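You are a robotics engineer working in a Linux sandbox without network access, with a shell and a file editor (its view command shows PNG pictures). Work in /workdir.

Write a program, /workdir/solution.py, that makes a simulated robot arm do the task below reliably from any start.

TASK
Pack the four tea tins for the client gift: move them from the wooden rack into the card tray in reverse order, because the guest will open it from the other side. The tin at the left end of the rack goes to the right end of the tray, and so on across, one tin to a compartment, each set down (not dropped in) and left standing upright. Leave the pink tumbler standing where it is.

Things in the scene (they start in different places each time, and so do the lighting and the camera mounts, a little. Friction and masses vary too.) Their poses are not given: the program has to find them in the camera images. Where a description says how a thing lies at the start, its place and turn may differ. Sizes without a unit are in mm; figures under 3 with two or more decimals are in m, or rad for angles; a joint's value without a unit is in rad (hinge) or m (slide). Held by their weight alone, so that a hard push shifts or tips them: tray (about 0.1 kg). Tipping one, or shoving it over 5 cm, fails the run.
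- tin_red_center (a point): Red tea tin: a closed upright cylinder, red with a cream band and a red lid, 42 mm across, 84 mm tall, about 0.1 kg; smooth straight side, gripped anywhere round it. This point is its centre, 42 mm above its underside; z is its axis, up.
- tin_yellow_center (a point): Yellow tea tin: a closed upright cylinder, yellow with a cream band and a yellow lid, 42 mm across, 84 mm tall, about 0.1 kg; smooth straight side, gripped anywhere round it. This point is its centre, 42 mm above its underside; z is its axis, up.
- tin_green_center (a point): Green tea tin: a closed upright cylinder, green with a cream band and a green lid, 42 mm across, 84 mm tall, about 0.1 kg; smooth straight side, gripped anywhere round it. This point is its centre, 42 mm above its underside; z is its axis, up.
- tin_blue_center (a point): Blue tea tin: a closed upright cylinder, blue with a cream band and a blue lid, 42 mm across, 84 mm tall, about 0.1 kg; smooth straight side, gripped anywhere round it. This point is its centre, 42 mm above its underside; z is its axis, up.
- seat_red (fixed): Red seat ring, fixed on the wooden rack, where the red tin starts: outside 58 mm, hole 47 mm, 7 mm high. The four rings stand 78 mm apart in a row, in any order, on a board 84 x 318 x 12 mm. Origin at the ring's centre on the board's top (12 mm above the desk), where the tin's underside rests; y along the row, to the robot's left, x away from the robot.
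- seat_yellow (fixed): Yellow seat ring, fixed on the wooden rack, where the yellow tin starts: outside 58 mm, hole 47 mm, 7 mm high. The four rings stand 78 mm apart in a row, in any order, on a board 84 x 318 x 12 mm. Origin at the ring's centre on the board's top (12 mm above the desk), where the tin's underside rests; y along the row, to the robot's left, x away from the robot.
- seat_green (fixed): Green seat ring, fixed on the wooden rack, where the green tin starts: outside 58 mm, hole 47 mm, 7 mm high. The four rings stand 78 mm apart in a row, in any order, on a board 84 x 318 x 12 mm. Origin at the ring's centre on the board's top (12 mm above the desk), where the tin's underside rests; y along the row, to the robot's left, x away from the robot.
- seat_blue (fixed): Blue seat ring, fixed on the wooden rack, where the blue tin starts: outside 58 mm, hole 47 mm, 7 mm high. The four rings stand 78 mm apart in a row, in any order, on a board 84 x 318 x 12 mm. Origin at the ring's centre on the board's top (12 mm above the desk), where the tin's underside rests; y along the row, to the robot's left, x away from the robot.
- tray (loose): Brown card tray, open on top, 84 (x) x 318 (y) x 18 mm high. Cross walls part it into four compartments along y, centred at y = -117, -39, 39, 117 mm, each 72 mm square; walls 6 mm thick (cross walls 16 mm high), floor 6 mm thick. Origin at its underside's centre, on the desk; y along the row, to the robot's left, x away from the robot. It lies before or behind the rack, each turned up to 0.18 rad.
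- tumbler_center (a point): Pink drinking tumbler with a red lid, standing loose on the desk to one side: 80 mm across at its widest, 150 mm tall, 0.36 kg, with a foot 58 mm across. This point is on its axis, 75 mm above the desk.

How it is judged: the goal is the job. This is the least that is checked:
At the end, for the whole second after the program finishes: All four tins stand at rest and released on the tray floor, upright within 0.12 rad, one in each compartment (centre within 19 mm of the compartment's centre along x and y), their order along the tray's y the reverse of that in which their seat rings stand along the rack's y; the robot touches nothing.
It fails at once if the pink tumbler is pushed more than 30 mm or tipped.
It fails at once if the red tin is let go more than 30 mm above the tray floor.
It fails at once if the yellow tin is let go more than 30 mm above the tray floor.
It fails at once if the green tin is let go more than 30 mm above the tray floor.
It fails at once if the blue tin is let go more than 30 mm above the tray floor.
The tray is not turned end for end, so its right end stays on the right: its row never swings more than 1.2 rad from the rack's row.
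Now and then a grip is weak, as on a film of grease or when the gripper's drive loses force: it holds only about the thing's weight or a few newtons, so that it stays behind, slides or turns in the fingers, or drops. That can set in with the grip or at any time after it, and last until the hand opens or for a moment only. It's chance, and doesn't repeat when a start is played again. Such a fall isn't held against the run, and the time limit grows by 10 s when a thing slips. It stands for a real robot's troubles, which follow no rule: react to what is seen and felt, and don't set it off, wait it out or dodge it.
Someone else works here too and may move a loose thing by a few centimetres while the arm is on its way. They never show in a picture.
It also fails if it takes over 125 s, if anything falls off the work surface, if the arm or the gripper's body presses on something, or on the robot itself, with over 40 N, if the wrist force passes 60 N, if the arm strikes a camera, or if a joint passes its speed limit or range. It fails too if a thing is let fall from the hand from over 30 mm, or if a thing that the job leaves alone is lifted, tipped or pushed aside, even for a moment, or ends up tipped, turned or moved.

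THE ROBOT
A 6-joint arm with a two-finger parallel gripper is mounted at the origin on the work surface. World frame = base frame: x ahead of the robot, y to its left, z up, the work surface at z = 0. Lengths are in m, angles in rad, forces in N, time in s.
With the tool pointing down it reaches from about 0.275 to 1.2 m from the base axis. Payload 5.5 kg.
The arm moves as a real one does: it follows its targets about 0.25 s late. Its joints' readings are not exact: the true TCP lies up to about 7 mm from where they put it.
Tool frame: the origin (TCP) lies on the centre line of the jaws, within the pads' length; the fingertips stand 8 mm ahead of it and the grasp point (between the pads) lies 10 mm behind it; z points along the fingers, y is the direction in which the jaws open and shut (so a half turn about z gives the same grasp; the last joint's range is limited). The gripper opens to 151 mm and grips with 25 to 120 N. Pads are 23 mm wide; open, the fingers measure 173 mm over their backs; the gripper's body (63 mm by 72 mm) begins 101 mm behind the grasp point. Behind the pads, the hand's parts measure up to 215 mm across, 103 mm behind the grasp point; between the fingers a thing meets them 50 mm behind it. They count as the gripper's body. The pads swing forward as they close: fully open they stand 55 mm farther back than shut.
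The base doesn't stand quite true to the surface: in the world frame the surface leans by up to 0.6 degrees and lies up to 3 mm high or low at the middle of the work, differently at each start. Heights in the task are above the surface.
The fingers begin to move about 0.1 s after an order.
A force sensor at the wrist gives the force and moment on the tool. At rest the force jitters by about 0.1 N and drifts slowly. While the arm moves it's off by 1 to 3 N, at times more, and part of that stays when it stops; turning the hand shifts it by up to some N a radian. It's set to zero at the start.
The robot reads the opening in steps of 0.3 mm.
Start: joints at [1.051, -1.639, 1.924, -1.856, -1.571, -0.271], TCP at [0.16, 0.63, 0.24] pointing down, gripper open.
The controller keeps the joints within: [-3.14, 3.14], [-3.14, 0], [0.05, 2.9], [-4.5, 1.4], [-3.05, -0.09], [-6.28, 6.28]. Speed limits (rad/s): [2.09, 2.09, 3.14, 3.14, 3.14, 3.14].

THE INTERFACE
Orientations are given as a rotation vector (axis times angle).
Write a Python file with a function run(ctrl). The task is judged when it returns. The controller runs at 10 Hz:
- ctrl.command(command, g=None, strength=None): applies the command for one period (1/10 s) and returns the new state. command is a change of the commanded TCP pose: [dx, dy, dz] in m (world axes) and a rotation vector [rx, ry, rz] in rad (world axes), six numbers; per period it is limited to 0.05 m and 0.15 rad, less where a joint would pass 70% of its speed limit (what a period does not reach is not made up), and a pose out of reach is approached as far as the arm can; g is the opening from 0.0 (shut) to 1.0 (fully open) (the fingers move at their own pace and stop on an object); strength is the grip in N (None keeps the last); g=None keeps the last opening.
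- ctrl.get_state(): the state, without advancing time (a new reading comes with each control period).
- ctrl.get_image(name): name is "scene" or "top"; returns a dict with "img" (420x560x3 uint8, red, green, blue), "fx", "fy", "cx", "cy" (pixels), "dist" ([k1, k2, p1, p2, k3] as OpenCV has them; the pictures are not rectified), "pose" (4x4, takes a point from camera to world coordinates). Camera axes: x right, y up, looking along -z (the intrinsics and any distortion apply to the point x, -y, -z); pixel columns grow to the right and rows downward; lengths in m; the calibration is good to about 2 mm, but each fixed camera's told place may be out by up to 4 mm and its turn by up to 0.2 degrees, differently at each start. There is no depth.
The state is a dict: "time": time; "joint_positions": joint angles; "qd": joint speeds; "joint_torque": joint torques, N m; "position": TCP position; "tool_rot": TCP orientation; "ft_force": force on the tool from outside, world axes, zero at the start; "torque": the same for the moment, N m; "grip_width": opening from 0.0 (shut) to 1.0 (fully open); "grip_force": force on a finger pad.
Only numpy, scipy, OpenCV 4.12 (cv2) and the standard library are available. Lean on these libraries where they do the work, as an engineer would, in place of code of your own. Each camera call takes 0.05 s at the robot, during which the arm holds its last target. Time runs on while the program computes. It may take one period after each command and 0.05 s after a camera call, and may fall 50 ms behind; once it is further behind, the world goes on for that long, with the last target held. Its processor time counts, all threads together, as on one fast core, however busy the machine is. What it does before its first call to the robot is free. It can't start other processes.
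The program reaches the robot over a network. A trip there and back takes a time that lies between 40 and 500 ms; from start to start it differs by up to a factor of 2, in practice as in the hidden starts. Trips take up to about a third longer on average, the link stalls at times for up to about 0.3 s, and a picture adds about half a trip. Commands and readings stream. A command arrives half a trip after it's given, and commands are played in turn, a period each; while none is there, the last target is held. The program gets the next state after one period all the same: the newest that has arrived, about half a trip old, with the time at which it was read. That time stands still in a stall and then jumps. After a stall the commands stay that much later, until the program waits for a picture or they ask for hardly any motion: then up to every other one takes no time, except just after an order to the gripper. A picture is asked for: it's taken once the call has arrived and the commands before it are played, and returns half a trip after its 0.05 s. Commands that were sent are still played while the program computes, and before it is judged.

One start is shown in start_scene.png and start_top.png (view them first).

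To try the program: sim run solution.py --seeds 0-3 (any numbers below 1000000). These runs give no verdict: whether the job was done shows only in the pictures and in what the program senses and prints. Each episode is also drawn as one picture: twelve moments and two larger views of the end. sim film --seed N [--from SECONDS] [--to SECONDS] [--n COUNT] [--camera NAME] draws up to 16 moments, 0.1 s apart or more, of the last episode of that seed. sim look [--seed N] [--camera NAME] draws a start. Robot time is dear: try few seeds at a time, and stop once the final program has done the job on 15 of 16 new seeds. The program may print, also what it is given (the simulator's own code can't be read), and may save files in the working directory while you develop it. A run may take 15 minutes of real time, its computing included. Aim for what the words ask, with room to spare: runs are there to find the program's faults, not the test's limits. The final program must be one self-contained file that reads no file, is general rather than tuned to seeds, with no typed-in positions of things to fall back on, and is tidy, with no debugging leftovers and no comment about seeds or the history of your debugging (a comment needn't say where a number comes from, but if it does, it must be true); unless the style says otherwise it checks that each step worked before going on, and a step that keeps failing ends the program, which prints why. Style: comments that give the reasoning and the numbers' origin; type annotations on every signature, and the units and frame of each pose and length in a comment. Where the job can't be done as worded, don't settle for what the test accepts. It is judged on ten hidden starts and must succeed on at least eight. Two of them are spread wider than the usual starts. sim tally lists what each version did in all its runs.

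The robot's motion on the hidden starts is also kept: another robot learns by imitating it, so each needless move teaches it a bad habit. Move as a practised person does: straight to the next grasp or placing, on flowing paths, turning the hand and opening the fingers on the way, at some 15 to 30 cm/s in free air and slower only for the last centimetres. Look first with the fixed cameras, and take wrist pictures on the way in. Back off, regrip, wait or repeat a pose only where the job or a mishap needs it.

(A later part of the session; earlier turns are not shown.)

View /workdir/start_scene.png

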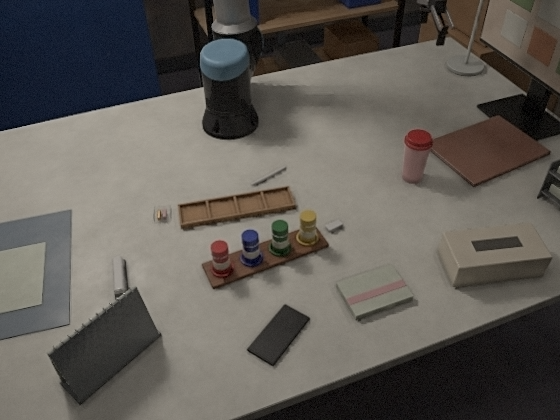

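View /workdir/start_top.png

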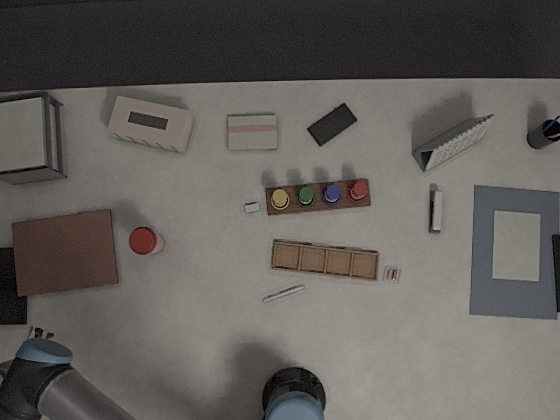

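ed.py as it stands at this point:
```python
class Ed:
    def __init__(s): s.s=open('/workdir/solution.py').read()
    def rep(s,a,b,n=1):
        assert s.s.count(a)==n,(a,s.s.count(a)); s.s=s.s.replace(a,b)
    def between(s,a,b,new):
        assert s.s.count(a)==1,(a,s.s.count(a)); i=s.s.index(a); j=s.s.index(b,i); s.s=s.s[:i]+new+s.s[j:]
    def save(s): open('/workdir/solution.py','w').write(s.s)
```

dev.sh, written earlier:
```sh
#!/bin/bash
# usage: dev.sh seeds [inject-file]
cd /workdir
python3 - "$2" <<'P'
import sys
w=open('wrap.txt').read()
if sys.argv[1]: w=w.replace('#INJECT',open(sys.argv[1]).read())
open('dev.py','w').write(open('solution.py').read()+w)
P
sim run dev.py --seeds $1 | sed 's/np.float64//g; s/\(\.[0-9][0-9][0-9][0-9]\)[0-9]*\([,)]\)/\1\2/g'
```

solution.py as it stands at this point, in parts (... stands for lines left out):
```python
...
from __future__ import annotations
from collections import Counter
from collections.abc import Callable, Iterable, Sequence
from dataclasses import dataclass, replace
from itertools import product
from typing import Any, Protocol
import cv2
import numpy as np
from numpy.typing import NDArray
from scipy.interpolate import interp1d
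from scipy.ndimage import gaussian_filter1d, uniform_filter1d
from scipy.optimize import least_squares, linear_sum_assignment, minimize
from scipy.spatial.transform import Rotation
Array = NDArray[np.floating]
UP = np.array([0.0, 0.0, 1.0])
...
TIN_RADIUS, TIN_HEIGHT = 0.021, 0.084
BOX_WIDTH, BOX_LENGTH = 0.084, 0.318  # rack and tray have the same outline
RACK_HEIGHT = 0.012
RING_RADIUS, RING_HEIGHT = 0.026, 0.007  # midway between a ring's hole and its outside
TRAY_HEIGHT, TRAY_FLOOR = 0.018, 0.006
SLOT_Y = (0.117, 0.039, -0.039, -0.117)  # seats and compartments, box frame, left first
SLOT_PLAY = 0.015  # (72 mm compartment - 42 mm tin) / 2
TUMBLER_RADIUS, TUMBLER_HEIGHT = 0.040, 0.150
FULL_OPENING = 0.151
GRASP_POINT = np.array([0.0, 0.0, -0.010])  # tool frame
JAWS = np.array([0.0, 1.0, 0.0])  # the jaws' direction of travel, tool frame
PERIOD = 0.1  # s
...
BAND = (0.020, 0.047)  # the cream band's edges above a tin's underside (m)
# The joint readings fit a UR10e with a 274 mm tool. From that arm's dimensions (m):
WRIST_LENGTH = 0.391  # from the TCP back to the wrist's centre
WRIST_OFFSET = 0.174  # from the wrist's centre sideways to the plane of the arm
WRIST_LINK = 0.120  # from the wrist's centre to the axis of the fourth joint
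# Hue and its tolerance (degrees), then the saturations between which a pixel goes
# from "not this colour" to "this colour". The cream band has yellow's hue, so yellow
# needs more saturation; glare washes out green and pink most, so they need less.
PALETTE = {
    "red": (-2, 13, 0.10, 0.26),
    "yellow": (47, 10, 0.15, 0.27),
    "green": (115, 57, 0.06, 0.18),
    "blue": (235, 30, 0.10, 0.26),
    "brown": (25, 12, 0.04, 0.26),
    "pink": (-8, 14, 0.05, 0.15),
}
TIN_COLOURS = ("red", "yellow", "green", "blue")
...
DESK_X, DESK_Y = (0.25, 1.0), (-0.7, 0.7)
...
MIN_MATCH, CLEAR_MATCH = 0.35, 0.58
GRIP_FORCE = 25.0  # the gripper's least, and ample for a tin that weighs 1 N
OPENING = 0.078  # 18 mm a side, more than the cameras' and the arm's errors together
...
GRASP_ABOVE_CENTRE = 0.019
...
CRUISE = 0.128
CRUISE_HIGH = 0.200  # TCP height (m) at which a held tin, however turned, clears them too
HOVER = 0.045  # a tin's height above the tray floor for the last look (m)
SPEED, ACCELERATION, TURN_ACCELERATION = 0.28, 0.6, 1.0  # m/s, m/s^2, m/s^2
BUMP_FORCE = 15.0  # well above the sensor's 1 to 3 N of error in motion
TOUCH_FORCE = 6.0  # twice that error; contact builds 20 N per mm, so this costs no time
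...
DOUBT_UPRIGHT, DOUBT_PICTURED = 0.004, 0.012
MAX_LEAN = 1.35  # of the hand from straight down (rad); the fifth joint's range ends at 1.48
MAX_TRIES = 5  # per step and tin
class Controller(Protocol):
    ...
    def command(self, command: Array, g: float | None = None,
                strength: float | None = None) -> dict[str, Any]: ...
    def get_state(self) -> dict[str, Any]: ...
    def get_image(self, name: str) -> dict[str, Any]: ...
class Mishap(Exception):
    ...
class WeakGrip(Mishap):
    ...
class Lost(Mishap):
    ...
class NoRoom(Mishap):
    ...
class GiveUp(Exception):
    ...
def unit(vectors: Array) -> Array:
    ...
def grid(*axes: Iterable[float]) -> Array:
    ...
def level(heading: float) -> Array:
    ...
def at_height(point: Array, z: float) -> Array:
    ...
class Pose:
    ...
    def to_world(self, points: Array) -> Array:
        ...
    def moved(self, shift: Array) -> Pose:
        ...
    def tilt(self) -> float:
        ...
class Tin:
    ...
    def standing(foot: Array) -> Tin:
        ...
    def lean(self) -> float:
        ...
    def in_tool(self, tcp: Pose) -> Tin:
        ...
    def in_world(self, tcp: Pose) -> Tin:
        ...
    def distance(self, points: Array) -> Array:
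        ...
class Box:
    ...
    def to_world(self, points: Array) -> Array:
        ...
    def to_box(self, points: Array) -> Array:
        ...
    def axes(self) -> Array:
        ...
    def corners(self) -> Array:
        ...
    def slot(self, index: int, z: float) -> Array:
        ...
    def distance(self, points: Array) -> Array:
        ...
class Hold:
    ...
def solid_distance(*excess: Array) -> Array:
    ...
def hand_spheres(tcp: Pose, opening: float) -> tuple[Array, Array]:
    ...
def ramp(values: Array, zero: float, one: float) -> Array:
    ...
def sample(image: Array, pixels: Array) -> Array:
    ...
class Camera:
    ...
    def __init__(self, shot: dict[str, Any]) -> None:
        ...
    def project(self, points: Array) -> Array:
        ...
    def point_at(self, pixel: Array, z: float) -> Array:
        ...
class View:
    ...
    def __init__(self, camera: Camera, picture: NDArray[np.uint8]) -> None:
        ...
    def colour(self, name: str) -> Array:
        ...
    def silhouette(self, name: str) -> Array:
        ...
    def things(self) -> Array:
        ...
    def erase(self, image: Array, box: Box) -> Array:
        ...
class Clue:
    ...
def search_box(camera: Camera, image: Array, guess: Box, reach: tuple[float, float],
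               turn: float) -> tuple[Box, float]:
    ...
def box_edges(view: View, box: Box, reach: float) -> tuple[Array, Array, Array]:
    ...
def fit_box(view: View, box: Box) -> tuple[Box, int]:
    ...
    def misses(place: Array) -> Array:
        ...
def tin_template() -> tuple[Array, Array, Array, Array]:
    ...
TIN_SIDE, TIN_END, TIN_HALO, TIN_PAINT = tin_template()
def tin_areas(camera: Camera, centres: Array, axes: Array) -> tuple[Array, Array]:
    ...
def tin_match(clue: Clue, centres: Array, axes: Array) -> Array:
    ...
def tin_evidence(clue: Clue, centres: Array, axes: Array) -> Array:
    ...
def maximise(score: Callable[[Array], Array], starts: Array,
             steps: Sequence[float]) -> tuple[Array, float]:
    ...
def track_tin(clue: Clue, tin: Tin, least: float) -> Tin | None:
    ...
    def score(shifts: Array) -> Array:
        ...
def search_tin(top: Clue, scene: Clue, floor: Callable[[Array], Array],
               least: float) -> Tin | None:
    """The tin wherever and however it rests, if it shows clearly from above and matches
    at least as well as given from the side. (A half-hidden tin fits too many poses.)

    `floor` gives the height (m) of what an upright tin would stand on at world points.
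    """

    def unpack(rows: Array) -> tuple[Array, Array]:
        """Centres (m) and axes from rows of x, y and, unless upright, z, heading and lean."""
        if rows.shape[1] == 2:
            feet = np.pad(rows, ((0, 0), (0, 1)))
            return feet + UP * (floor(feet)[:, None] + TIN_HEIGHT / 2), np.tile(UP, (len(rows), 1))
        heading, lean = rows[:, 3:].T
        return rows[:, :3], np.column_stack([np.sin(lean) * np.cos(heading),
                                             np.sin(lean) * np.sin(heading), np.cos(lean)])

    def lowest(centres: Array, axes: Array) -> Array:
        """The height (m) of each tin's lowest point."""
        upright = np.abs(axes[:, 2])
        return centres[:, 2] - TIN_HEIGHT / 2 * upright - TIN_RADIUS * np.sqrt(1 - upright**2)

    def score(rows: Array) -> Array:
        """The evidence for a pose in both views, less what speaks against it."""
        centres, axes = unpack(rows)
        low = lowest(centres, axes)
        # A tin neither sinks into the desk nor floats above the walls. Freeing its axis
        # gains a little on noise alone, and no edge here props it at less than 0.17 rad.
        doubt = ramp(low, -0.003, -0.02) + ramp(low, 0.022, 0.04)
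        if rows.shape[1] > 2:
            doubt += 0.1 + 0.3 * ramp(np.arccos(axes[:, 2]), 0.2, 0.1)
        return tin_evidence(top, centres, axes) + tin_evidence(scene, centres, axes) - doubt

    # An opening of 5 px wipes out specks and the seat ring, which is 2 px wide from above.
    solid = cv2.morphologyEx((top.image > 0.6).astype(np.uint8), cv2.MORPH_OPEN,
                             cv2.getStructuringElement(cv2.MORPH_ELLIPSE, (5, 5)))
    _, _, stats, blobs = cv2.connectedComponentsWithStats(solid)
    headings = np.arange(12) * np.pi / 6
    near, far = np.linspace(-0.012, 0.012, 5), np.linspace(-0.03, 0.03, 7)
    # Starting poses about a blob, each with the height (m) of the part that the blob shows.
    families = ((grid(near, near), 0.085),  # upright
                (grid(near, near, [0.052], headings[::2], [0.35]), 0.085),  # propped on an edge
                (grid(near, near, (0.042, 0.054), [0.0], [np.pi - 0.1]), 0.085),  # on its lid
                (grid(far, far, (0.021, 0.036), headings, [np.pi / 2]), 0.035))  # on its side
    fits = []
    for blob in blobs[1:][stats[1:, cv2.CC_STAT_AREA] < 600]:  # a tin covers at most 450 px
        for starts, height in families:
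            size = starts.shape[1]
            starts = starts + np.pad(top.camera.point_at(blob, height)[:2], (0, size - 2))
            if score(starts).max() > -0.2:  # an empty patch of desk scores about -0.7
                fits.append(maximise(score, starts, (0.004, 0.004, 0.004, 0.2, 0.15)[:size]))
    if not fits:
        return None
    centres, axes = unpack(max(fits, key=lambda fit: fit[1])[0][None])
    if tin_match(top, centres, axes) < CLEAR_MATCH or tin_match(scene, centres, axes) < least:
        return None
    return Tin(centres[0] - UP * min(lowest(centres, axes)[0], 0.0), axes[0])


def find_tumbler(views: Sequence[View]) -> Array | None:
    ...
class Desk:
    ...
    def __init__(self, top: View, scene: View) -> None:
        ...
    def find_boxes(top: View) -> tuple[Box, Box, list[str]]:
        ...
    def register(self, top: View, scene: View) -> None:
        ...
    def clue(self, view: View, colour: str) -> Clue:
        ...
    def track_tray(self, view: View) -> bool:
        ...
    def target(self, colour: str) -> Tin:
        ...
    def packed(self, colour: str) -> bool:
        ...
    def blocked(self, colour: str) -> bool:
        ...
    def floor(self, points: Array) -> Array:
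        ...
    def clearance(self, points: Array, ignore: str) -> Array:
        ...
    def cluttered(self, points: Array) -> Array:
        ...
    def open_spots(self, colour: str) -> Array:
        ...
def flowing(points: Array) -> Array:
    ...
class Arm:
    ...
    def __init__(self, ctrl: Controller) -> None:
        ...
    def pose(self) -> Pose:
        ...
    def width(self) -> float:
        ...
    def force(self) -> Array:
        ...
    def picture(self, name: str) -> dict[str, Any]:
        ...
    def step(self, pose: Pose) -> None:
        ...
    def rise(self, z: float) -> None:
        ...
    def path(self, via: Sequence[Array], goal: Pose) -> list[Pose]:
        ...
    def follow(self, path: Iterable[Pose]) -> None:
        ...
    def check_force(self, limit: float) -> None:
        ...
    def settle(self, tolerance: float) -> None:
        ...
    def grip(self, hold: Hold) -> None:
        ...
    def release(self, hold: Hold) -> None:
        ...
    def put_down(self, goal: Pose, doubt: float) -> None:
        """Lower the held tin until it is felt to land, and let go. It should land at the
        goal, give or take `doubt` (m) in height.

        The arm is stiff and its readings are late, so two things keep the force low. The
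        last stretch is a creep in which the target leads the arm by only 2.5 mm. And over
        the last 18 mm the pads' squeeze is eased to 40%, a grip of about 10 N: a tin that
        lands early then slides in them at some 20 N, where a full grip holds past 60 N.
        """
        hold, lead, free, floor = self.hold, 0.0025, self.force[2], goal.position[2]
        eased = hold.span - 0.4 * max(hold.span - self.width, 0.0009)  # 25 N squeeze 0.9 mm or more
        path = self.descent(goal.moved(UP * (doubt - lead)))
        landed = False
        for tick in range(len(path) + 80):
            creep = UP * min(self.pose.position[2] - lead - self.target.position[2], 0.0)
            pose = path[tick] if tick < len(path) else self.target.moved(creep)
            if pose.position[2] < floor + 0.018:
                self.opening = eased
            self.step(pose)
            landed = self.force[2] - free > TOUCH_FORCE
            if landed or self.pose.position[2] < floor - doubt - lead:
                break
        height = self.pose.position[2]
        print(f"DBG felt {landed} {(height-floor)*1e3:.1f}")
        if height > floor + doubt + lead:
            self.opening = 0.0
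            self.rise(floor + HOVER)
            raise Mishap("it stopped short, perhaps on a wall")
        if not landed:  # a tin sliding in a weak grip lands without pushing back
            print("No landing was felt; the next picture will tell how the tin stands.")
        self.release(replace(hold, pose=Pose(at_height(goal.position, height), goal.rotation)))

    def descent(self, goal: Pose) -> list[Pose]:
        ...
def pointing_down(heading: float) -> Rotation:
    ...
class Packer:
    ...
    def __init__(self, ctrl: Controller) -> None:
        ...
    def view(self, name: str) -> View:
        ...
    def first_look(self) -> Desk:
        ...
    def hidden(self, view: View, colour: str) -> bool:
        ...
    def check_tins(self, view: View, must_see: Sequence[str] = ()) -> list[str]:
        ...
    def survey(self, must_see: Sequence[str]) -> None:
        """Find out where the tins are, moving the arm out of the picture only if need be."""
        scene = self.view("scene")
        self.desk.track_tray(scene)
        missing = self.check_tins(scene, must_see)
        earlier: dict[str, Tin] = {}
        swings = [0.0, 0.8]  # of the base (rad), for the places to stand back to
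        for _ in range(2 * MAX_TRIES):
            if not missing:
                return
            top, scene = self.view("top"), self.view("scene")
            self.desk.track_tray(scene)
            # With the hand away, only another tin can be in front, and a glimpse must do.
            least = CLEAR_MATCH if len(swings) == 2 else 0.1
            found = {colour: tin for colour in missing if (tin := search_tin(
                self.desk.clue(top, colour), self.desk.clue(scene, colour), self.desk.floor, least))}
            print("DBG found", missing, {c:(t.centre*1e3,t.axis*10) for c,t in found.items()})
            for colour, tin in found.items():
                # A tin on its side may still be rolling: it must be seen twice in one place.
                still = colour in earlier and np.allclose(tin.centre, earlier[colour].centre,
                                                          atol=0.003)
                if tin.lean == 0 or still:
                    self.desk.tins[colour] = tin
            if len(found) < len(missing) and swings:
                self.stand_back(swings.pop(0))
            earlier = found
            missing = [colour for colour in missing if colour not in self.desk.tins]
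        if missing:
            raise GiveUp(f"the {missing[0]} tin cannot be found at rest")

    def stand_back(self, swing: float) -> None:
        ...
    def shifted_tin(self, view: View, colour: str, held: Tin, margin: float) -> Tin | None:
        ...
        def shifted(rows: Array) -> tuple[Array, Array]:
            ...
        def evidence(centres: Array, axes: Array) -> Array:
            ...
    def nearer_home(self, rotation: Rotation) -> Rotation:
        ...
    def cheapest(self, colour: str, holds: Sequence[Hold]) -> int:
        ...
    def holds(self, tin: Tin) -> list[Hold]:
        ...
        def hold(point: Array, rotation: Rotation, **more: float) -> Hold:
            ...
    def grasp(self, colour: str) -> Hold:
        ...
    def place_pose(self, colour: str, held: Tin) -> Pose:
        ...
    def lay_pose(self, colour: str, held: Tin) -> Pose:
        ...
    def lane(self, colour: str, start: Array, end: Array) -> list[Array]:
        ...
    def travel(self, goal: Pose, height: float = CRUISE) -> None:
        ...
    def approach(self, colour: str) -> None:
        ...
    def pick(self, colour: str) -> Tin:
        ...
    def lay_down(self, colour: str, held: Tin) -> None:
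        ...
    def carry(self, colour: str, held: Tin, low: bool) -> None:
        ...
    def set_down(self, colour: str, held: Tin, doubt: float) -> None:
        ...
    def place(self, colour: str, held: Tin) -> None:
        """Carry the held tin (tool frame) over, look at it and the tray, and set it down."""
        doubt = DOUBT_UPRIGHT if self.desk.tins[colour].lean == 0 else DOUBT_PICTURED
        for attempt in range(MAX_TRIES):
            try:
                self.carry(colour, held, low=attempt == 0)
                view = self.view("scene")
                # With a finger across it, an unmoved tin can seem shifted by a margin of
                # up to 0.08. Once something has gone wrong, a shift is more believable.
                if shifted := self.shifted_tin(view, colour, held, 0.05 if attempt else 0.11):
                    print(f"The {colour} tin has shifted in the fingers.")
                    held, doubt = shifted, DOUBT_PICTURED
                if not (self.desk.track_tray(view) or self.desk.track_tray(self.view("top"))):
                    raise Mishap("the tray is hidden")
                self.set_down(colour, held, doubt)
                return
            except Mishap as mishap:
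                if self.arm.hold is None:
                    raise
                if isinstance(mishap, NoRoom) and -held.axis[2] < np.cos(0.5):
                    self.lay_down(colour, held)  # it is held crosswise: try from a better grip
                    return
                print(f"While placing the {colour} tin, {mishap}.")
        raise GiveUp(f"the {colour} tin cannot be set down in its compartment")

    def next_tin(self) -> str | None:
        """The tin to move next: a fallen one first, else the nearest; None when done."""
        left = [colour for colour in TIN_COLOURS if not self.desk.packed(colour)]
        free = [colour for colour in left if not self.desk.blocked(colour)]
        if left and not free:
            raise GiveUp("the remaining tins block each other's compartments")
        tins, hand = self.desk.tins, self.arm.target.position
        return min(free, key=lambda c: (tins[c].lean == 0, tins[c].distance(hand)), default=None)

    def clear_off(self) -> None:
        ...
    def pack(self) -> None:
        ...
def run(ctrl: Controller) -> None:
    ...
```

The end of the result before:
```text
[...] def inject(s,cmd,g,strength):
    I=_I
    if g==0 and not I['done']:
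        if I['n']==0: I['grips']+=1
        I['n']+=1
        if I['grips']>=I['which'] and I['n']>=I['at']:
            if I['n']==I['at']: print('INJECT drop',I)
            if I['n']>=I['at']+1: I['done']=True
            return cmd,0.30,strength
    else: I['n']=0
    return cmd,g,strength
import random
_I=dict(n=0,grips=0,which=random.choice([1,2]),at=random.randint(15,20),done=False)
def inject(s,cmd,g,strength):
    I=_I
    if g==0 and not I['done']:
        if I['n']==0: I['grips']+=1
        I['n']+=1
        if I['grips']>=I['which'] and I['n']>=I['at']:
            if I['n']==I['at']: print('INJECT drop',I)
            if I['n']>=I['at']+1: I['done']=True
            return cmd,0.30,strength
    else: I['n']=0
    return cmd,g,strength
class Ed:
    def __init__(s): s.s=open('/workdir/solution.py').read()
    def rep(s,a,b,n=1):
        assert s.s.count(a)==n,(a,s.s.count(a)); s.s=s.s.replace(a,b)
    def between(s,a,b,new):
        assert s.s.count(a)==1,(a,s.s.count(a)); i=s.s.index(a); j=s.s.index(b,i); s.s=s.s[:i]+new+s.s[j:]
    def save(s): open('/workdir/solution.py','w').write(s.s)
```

```bash
cd /workdir && sed -n '1082,1150p' solution.py; sim tally | tail -30
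```

```text
        unmoved = evidence(held.centre + offsets, np.tile(held.axis, (len(offsets), 1))).max()
        starts = grid(np.arange(-0.015, 0.04, 0.005), np.linspace(-0.75, 0.75, 11))
        shift, moved = maximise(lambda rows: evidence(*shifted(rows)), starts, (0.003, 0.1))
        print(f"DBG held {colour} unmoved {unmoved:.2f} moved {moved:.2f} {shift*(1e3,100)}")
        if moved < max(unmoved, 0.0) + margin:
            return None
        centres, axes = shifted(shift[None])
        return Tin(centres[0], axes[0])

    # ---- planning ----

    def nearer_home(self, rotation: Rotation) -> Rotation:
        """Of a grasp and its half turn, the one that keeps the last joint near mid-range."""
        if rotation.apply(JAWS) @ level(self.heading) >= 0:
            return rotation
        return rotation * Rotation.from_rotvec(UP * np.pi)

    def cheapest(self, colour: str, holds: Sequence[Hold]) -> int:
        """The index of the best hold on a tin, once the cramped ones are marked up.

        The hand comes and goes vertically and everything stands on the desk, so a pose
        that is clear has a clear approach too.
        """
        centres, radii = map(np.array, zip(*(hand_spheres(h.pose, h.opening) for h in holds)))
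        undersides = centres[..., 2] - radii
        room = (self.desk.clearance(centres, colour) - radii).min(axis=1)
        reach = np.array([np.hypot(*h.pose.to_world(-UP * WRIST_LENGTH)[:2]) for h in holds])
        # Things of unknown height: the fingertips keep off them all, and a leaning hand
        # does well to stay as high above them as the tumbler is tall.
        tilts = np.array([hold.pose.tilt for hold in holds])
        safe = np.where(tilts > 0.1, TUMBLER_HEIGHT, 0.03)
        risks = (self.desk.cluttered(centres) & (undersides < safe[:, None])).sum(axis=1)
        # 15 mm of room covers the position errors; the wrist is at ease 0.35 m from the base.
        costs = (np.array([hold.cost for hold in holds]) + 0.5 * risks
                 + 3 * ramp(room, 0.015, 0.0) + 3 * ramp(reach, 0.35, 0.28))
        costs[(room < 0.002) | (undersides.min(axis=1) < 0.005) | (tilts > MAX_LEAN)
              | (reach < 0.28) | (reach > 1.15)] = np.inf
        print("DBGC",len(holds),costs.argmin(),costs.min().round(2),room[costs.argmin()].round(3)) if costs.min()>0.01 else 0
        if np.isinf(costs.min()):
            raise NoRoom("there is no room for the hand")
        return int(costs.argmin())

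    def holds(self, tin: Tin) -> list[Hold]:
        """The ways to grip a tin, the best first if nothing is in the way."""

        def hold(point: Array, rotation: Rotation, **more: float) -> Hold:
            """The hold with the grasp point at a world point (m)."""
            return Hold(Pose(point - rotation.apply(GRASP_POINT), self.nearer_home(rotation)),
                        **more)

        if tin.lean == 0:
            return [hold(tin.centre + UP * GRASP_ABOVE_CENTRE, pointing_down(self.heading + turn),
                         cost=abs(turn)) for turn in sorted(np.arange(-6, 6) * np.pi / 12, key=abs)]
        # Grip across the tin with the hand leaning towards its lid. The hand must lean by
        # the rest of the tin's angle to stand it up, so half each is best. The pads are set
        # high, to keep their corners off the desk, and opened less, to fit between things.
        across = np.arctan2(tin.axis[1], tin.axis[0]) + np.pi / 2
        best, lift = max(min(tin.lean, np.pi / 4), tin.lean / 2), UP * 0.008 * np.sin(tin.lean)
        holds = []
        for less, along in product((0.0, 0.17, 0.35, 0.52, best), (0.012, 0.024, 0.0)):
            tilt = max(best - less, 0.0)
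            holds.append(hold(tin.centre + tin.axis * along + lift,
                              Rotation.from_rotvec(level(across) * tilt) * pointing_down(across),
                              opening=0.064, cost=3 * less + 20 * abs(along - 0.012)))
        if abs(tin.lean - np.pi / 2) < 0.25:  # lying along a wall, it can be taken by its ends
            holds += [hold(tin.centre + UP * 0.006 + level(across) * aside,
                           pointing_down(across - np.pi / 2), span=TIN_HEIGHT,
                           opening=TIN_HEIGHT + 0.024, cost=2.7) for aside in (0.0, -0.007, 0.007)]
        return holds
version 1, cap.py: 2 runs, on seeds 0-1; peak wrist force 0 N, highest fall 0 mm, largest shift of a thing to be left alone 0 mm
version 2, cap.py: 14 runs, on seeds 2-15; peak wrist force 0 N, highest fall 0 mm, largest shift of a thing to be left alone 0 mm
version 3, exp1.py: 1 runs, on seeds 1; peak wrist force 42 N, highest fall 0 mm, largest shift of a thing to be left alone 0 mm
version 4, dev.py: 4 runs, on seeds 0-3; peak wrist force 34 N, highest fall 4 mm, largest shift of a thing to be left alone 0 mm
version 5, dev.py: 4 runs, on seeds 0-3; peak wrist force 22 N, highest fall 0 mm, largest shift of a thing to be left alone 0 mm
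version 6, dev.py: 4 runs, on seeds 4-7; peak wrist force 61 N, highest fall 0 mm, largest shift of a thing to be left alone 0 mm
version 7, dev.py: 2 runs, on seeds 4-5; peak wrist force 22 N, highest fall 0 mm, largest shift of a thing to be left alone 0 mm
version 8, dev.py: 6 runs, on seeds 4-9; peak wrist force 28 N, highest fall 0 mm, largest shift of a thing to be left alone 0 mm
version 9, dev.py: 3 runs, on seeds 10-12; peak wrist force 30 N, highest fall 48 mm, largest shift of a thing to be left alone 0 mm
version 10, dev.py: 8 runs, on seeds 13-20; peak wrist force 42 N, highest fall 47 mm, largest shift of a thing to be left alone 22 mm
version 11, dev.py: 8 runs, on seeds 13-20; peak wrist force 29 N, highest fall 56 mm, largest shift of a thing to be left alone 0 mm
version 12, dev.py: 3 runs, on seeds 14,18-19; peak wrist force 22 N, highest fall 47 mm, largest shift of a thing to be left alone 0 mm
The program as it stands hasn't run.
```

```bash
cd /workdir && cp solution.py sol_dbg_backup.py && python3 - <<'P'
from ed import Ed
import re
e=Ed()
e.s=''.join(l for l in e.s.splitlines(True) if 'DBG' not in l)
e.rep('''# needs more saturation; glare washes out green and pink most, so they need less.
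''','''# needs more saturation; glare washes out green and pink most, so they need less. Green's
# range is wide because its narrow foot blends with the brown that it stands on.
''')
e.between('''        doubt = DOUBT_UPRIGHT if self.desk.tins[colour].lean == 0 else DOUBT_PICTURED
        for attempt''','''    def next_tin''','''        doubt = DOUBT_UPRIGHT if self.desk.tins[colour].lean == 0 else DOUBT_PICTURED
        regrip = False
        for attempt in range(MAX_TRIES):
            try:
                if regrip:
                    self.lay_down(colour, held)
                    return
                self.carry(colour, held, low=attempt == 0)
                view = self.view("scene")
                # With a finger across it, an unmoved tin can seem shifted by a margin of
                # up to 0.08. Once something has gone wrong, a shift is more believable.
                if shifted := self.shifted_tin(view, colour, held, 0.05 if attempt else 0.11):
                    print(f"The {colour} tin has shifted in the fingers.")
                    held, doubt = shifted, DOUBT_PICTURED
                if not (self.desk.track_tray(view) or self.desk.track_tray(self.view("top"))):
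                    raise Mishap("the tray is hidden")
                self.set_down(colour, held, doubt)
                return
            except Mishap as mishap:
                if self.arm.hold is None:
                    raise
                print(f"While placing the {colour} tin, {mishap}.")
                # Over 0.5 rad crosswise in the fingers, it is the grip that leaves no room.
                regrip |= isinstance(mishap, NoRoom) and abs(held.axis[2]) < np.cos(0.5)
        # The jaws stay shut: to open them here would be to drop the tin.
        raise GiveUp(f"the {colour} tin cannot be set down")

''')
e.rep('''    if tin_match(top, centres, axes) < CLEAR_MATCH or tin_match(scene, centres, axes) < least:
        return None
''','''    from_top, from_scene = (tin_match(clue, centres, axes)[0] for clue in (top, scene))
    if from_top < CLEAR_MATCH or from_scene < least:
        return None
''')
e.rep('''            found = {colour: tin for colour in missing if (tin := search_tin(
                self.desk.clue(top, colour), self.desk.clue(scene, colour), self.desk.floor, least))}
''','''            found = {}
            for colour in missing:
                clues = (self.desk.clue(view, colour) for view in (top, scene))
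                if tin := search_tin(*clues, self.desk.floor, least):
                    found[colour] = tin
''')
e.rep('''        height = self.pose.position[2]
        if height > floor''','''        height = self.pose.position[2]
        if height > floor''')
e.save()
P
awk 'length>100{print FILENAME": "FNR": "length}' solution.py; python3 -m pyflakes solution.py 2>&1 | head; grep -n "print(" solution.py
cat > spyp.txt <<'P'
def _spy(cls,name,fmt):
    f=getattr(cls,name)
    def g(s,*a,**k):
        r=f(s,*a,**k); print('DBG',name,fmt(s,a,r)); return r
    setattr(cls,name,g)
_spy(Packer,'lay_pose',lambda s,a,r:(r.position*1e3,round(r.tilt,2)))
_spy(Packer,'survey',lambda s,a,r:{c:(t.centre*1e3,round(t.lean,2)) for c,t in s.desk.tins.items() if c in a[0] and len(a[0])==1})
_spy(Arm,'grip',lambda s,a,r:(a[0].pose.position*1e3,round(a[0].pose.tilt,2),a[0].span))
P
python3 - <<'P'
w=open('/workdir/wrap.txt').read()
if '_spy(' not in w:
    w=w.replace('#INJECT',open('/workdir/spyp.txt').read()+'#INJECT')
    open('/workdir/wrap.txt','w').write(w)
P
# injection: drop, then force ends/vertical hold on the first lying pick
cat inj_drop2.txt > inj_ends.txt; cat >> inj_ends.txt <<'P'
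_holds=Packer.holds; _F=dict(laid=False)
def holds(s,tin):
    H=_holds(s,tin)
    if tin.lean>1.3 and not _F['laid'] and s.arm.hold is None:
        return [replace(h,cost=h.cost+(0 if h.span==TIN_HEIGHT else 5)) for h in H]
    return H
Packer.holds=holds
_ld=Packer.lay_down
def ld(s,c,h): _ld(s,c,h); _F['laid']=True; print('LAID',s.desk.tins[c])
Packer.lay_down=ld
P
./dev.sh 21-23 inj_ends.txt
```

```text
941:            print("No landing was felt; the next picture will tell how the tin stands.")
1293:                    print(f"The {colour} tin has shifted in the fingers.")
1302:                print(f"While placing the {colour} tin, {mishap}.")
1333:                print(f"While moving the {colour} tin, {mishap}.")
1350:        print("All four tins are seen standing in the tray, in reverse order.")
1352:        print(f"Stopped: {reason}.")
seed 21: ran (66.45 s, 1.94 s of it while the program computed)
  peaks (forces smoothed over 0.04 s; joint_speed as a share of its limit): {'wrist_N': 24.97, 'joint_speed': 0.35}
  printed:
    5.2 DBG grip (array([546.3, 197.1,  63. ]), 0.0, 0.042)
    6.3 INJECT drop {'n': 18, 'grips': 1, 'which': 1, 'at': 18, 'done': False}
    7.0 While moving the red tin, it fell from the fingers.
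    12.7 DBG survey {'red': (array([621.3,  47.9,  23.7]), 1.56)}
    16.7 DBG grip (array([615.3,  51.4,  19.7]), 0.0, 0.084)
    16.7 While placing the red tin, there is no room for the hand.
    16.8 DBG lay_pose (array([ 578.1, -166.7,   17. ]), 0.0)
    24.3 LAID Tin(centre=array([ 0.6, -0.2,  0. ]), axis=array([ 1. , -0.3,  0. ]))
    30.4 DBG grip (array([ 584.8, -161.3,   21.9]), 0.79, 0.042)
    42.7 DBG grip (array([523.5,  42.8,  63. ]), 0.0, 0.042)
    50.5 DBG grip (array([534.9, 120. ,  63. ]), 0.0, 0.042)
    58.6 DBG grip (array([512.1, -34.4,  63. ]), 0.0, 0.042)
    64.9 DBG survey {}
    64.9 All four tins are seen standing in the tray, in reverse order.
    END  red top [-5.1  5.8] scene [-9.4  5.9]; yellow top None scene [-0.7  1.9]; green top None scene [0.1 1. ]; blue top None scene [0.6 0.4];
    /workdir/logs/r64663833.pkl
seed 22: ran (44.86 s, 0.42 s of it while the program computed)
  peaks (forces smoothed over 0.04 s; joint_speed as a share of its limit): {'wrist_N': 22.43, 'joint_speed': 0.32}
  printed:
    5.6 DBG grip (array([671.6, 151. ,  63. ]), 0.0, 0.042)
    14.3 DBG grip (array([685.2, -82.6,  63. ]), 0.0, 0.042)
    15.4 INJECT drop {'n': 18, 'grips': 2, 'which': 2, 'at': 18, 'done': False}
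    16.1 While moving the green tin, it fell from the fingers.
    18.8 DBG survey {'green': (array([575.9, -40.5,  42. ]), 0.0)}
    22.5 DBG grip (array([575.9, -40.5,  51. ]), 0.0, 0.042)
    30.0 DBG grip (array([680.7,  -4.8,  63. ]), 0.0, 0.042)
    37.9 DBG grip (array([676.1,  73.1,  63. ]), 0.0, 0.042)
    43.3 DBG survey {}
    43.3 All four tins are seen standing in the tray, in reverse order.
    END  red top [-0.7  0.6] scene [-4.1  2. ]; yellow top None scene [-3.3  4. ]; green top [-0.3 -1.5] scene [-1.8  1.2]; blue top [  6.  -13.6] scene [-4.5  3.9];
    /workdir/logs/r64477827.pkl
seed 23: ran (69.59 s, 1.04 s of it while the program computed)
  peaks (forces smoothed over 0.04 s; joint_speed as a share of its limit): {'wrist_N': 20.84, 'joint_speed': 0.31}
  printed:
    5.4 DBG grip (array([473.2, 189.1,  63. ]), 0.0, 0.042)
    13.5 DBG grip (array([451. ,  34.7,  63. ]), 0.0, 0.042)
    14.7 INJECT drop {'n': 20, 'grips': 2, 'which': 2, 'at': 20, 'done': False}
    15.6 While moving the red tin, it fell from the fingers.
    20.6 DBG survey {'red': (array([562. , 183.7,  24.4]), 1.65)}
    25.6 DBG grip (array([567.2, 188.3,  20.4]), 0.0, 0.084)
    25.6 While placing the red tin, there is no room for the hand.
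    25.7 DBG lay_pose (array([404.6, 344.7,  17. ]), 0.0)
    33.7 LAID Tin(centre=array([0.4, 0.4, 0. ]), axis=array([0.8, 0.7, 0. ]))
    40.2 DBG grip (array([403.7, 353.2,  21.9]), 0.79, 0.042)
    53.9 DBG grip (array([462.1, 111.9,  63. ]), 0.0, 0.042)
    61.9 DBG grip (array([439.9, -42.5,  63. ]), 0.0, 0.042)
    67.9 DBG survey {}
    67.9 All four tins are seen standing in the tray, in reverse order.
    END  red top None scene [-6.8 -0.7]; yellow top None scene [-2.5 -0.6]; green top None scene [-3.5  0.1]; blue top [-1.1 -0.3] scene [-5.3 -0.1];
    /workdir/logs/r64675437.pkl
seed 21 drawn, picture: /workdir/pics/film_62_21.png
seed 22 drawn, picture: /workdir/pics/film_62_22.png
seed 23 drawn, picture: /workdir/pics/film_62_23.png
3 run
```

View /workdir/pics/film_62_21.png

```bash
cd /workdir && sim tally | tail -3
```

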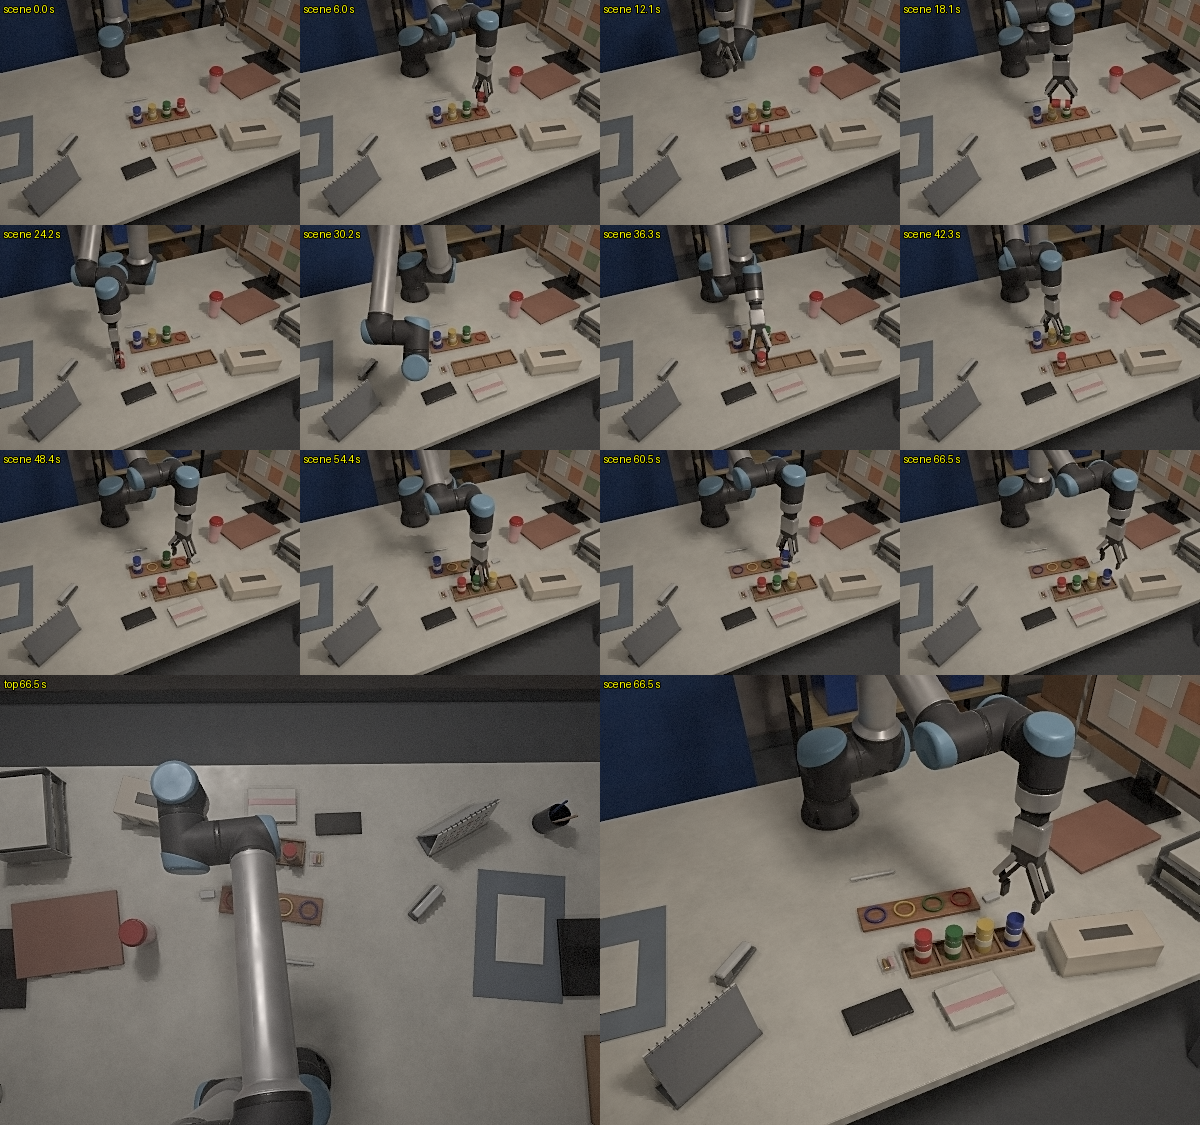

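```text
version 12, dev.py: 3 runs, on seeds 14,18-19; peak wrist force 22 N, highest fall 47 mm, largest shift of a thing to be left alone 0 mm
version 13, dev.py: 3 runs, on seeds 21-23; peak wrist force 25 N, highest fall 55 mm, largest shift of a thing to be left alone 0 mm
The program as it stands hasn't run.
```

```bash
cd /workdir && cat > inj_move.txt <<'P'
import random
_M=dict(n=0,which=random.choice([1,2,3]),tin=random.choice([1,2,3,4]),a=0)
_carry=Packer.carry
def carry(s,c,h,low):
    _M['n']+=1
    if _M['n']==_M['which']:
        a=random.uniform(0,6.28); d=0.035; t=s.desk.tray
        new=replace(t,x=t.x+d*np.cos(a),y=t.y+d*np.sin(a),yaw=t.yaw+random.uniform(-.1,.1))
        for k in list(filter(s.desk.packed,TIN_COLOURS)):
            s.desk.tins[k]=Tin(new.to_world(t.to_box(s.desk.tins[k].centre)),UP)
        s.desk.tray=new; print('INJECT tray belief',c,round(a,2))
    return _carry(s,c,h,low)
Packer.carry=carry
_app=Packer.approach
def app(s,c):
    _M['a']+=1
    if _M['a']==_M['tin']:
        a=random.choice([0,np.pi]); s.desk.tins[c]=Tin(s.desk.tins[c].centre+0.03*level(a),UP); print('INJECT tin belief',c,a)
    return _app(s,c)
Packer.approach=app
P
./dev.sh 24-26 inj_move.txt
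```

```text
seed 24: ran (47.09 s, 0.57 s of it while the program computed)
  peaks (forces smoothed over 0.04 s; joint_speed as a share of its limit): {'wrist_N': 25.96, 'joint_speed': 0.32}
  printed:
    5.9 DBG grip (array([667.1, 170.2,  63. ]), 0.0, 0.042)
    5.9 INJECT tray belief green 1.61
    8.8 While placing the green tin, it is no longer lined up with its compartment.
    16.6 DBG grip (array([667.3, -63.8,  63. ]), 0.0, 0.042)
    20.7 INJECT tin belief blue 3.141592653589793
    22.5 While moving the blue tin, the blue tin is not where it was.
    26.4 DBG survey {'blue': (array([664.9,  93.6,  54. ]), 0.0)}
    30.5 DBG grip (array([664.9,  93.6,  63. ]), 0.0, 0.042)
    39.5 DBG grip (array([667.3,  14.2,  63. ]), 0.0, 0.042)
    45.4 DBG survey {}
    45.4 All four tins are seen standing in the tray, in reverse order.
    END  red top None scene [-3.4 -1.9]; yellow top None scene [ 0.4 -1.7]; green top [ 1.  -1.3] scene [ 1.8 -0.1]; blue top [ 2.1 -2.1] scene [-0.5 -0. ];
    /workdir/logs/r65309698.pkl
seed 25: ran (49.07 s, 0.52 s of it while the program computed)
  peaks (forces smoothed over 0.04 s; joint_speed as a share of its limit): {'wrist_N': 21.7, 'joint_speed': 0.32}
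  printed:
    6.4 DBG grip (array([513.7, -65.6,  63. ]), 0.0, 0.042)
    6.4 INJECT tray belief green 2.26
    8.9 While placing the green tin, it is no longer lined up with its compartment.
    12.1 INJECT tin belief red 0
    14.4 While moving the red tin, the red tin is not where it was.
    18.4 DBG survey {'red': (array([ 504.5, -220.8,   54. ]), 0.0)}
    21.9 DBG grip (array([ 510. , -143.6,   63. ]), 0.0, 0.042)
    30.8 DBG grip (array([ 504.5, -220.8,   63. ]), 0.0, 0.042)
    40.7 DBG grip (array([ 502.6, -299.4,   63. ]), 0.0, 0.042)
    47.4 DBG survey {}
    47.4 All four tins are seen standing in the tray, in reverse order.
    END  red top [ 3.6 -5.8] scene [-2.1 -2.2]; yellow top [-1.7 -1. ] scene [-1.1 -0.7]; green top [-1.7  0.2] scene [-2.3  0.6]; blue top None scene [-5.7  0.2];
    /workdir/logs/r65346387.pkl
seed 26: ran (46.27 s, 0.49 s of it while the program computed)
  peaks (forces smoothed over 0.04 s; joint_speed as a share of its limit): {'wrist_N': 19.45, 'joint_speed': 0.33}
  printed:
    5.8 DBG grip (array([489.1,  86.8,  63. ]), 0.0, 0.042)
    10.4 INJECT tin belief blue 0
    12.4 While moving the blue tin, the blue tin is not where it was.
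    15.8 DBG survey {'blue': (array([500.4, -68.1,  54. ]), 0.0)}
    19.2 DBG grip (array([494.9,   9. ,  63. ]), 0.0, 0.042)
    19.2 INJECT tray belief red 3.17
    19.7 While moving the red tin, the grip went weak.
    20.4 DBG grip (array([494.5,   8.8,  63. ]), 0.0, 0.042)
    22.6 While placing the red tin, it is no longer lined up with its compartment.
    29.5 DBG grip (array([500.4, -68.1,  63. ]), 0.0, 0.042)
    38.3 DBG grip (array([ 506.4, -146.6,   63. ]), 0.0, 0.042)
    44.6 DBG survey {}
    44.6 All four tins are seen standing in the tray, in reverse order.
    END  red top None scene [-1.4 -2.4]; yellow top [-3.  -3.6] scene [-0.3 -0.5]; green top None scene [-1.  -4.8]; blue top None scene [-1.9 -3.7];
    /workdir/logs/r65338851.pkl
seed 24 drawn, picture: /workdir/pics/film_65_24.png
seed 25 drawn, picture: /workdir/pics/film_65_25.png
seed 26 drawn, picture: /workdir/pics/film_65_26.png
3 run
```

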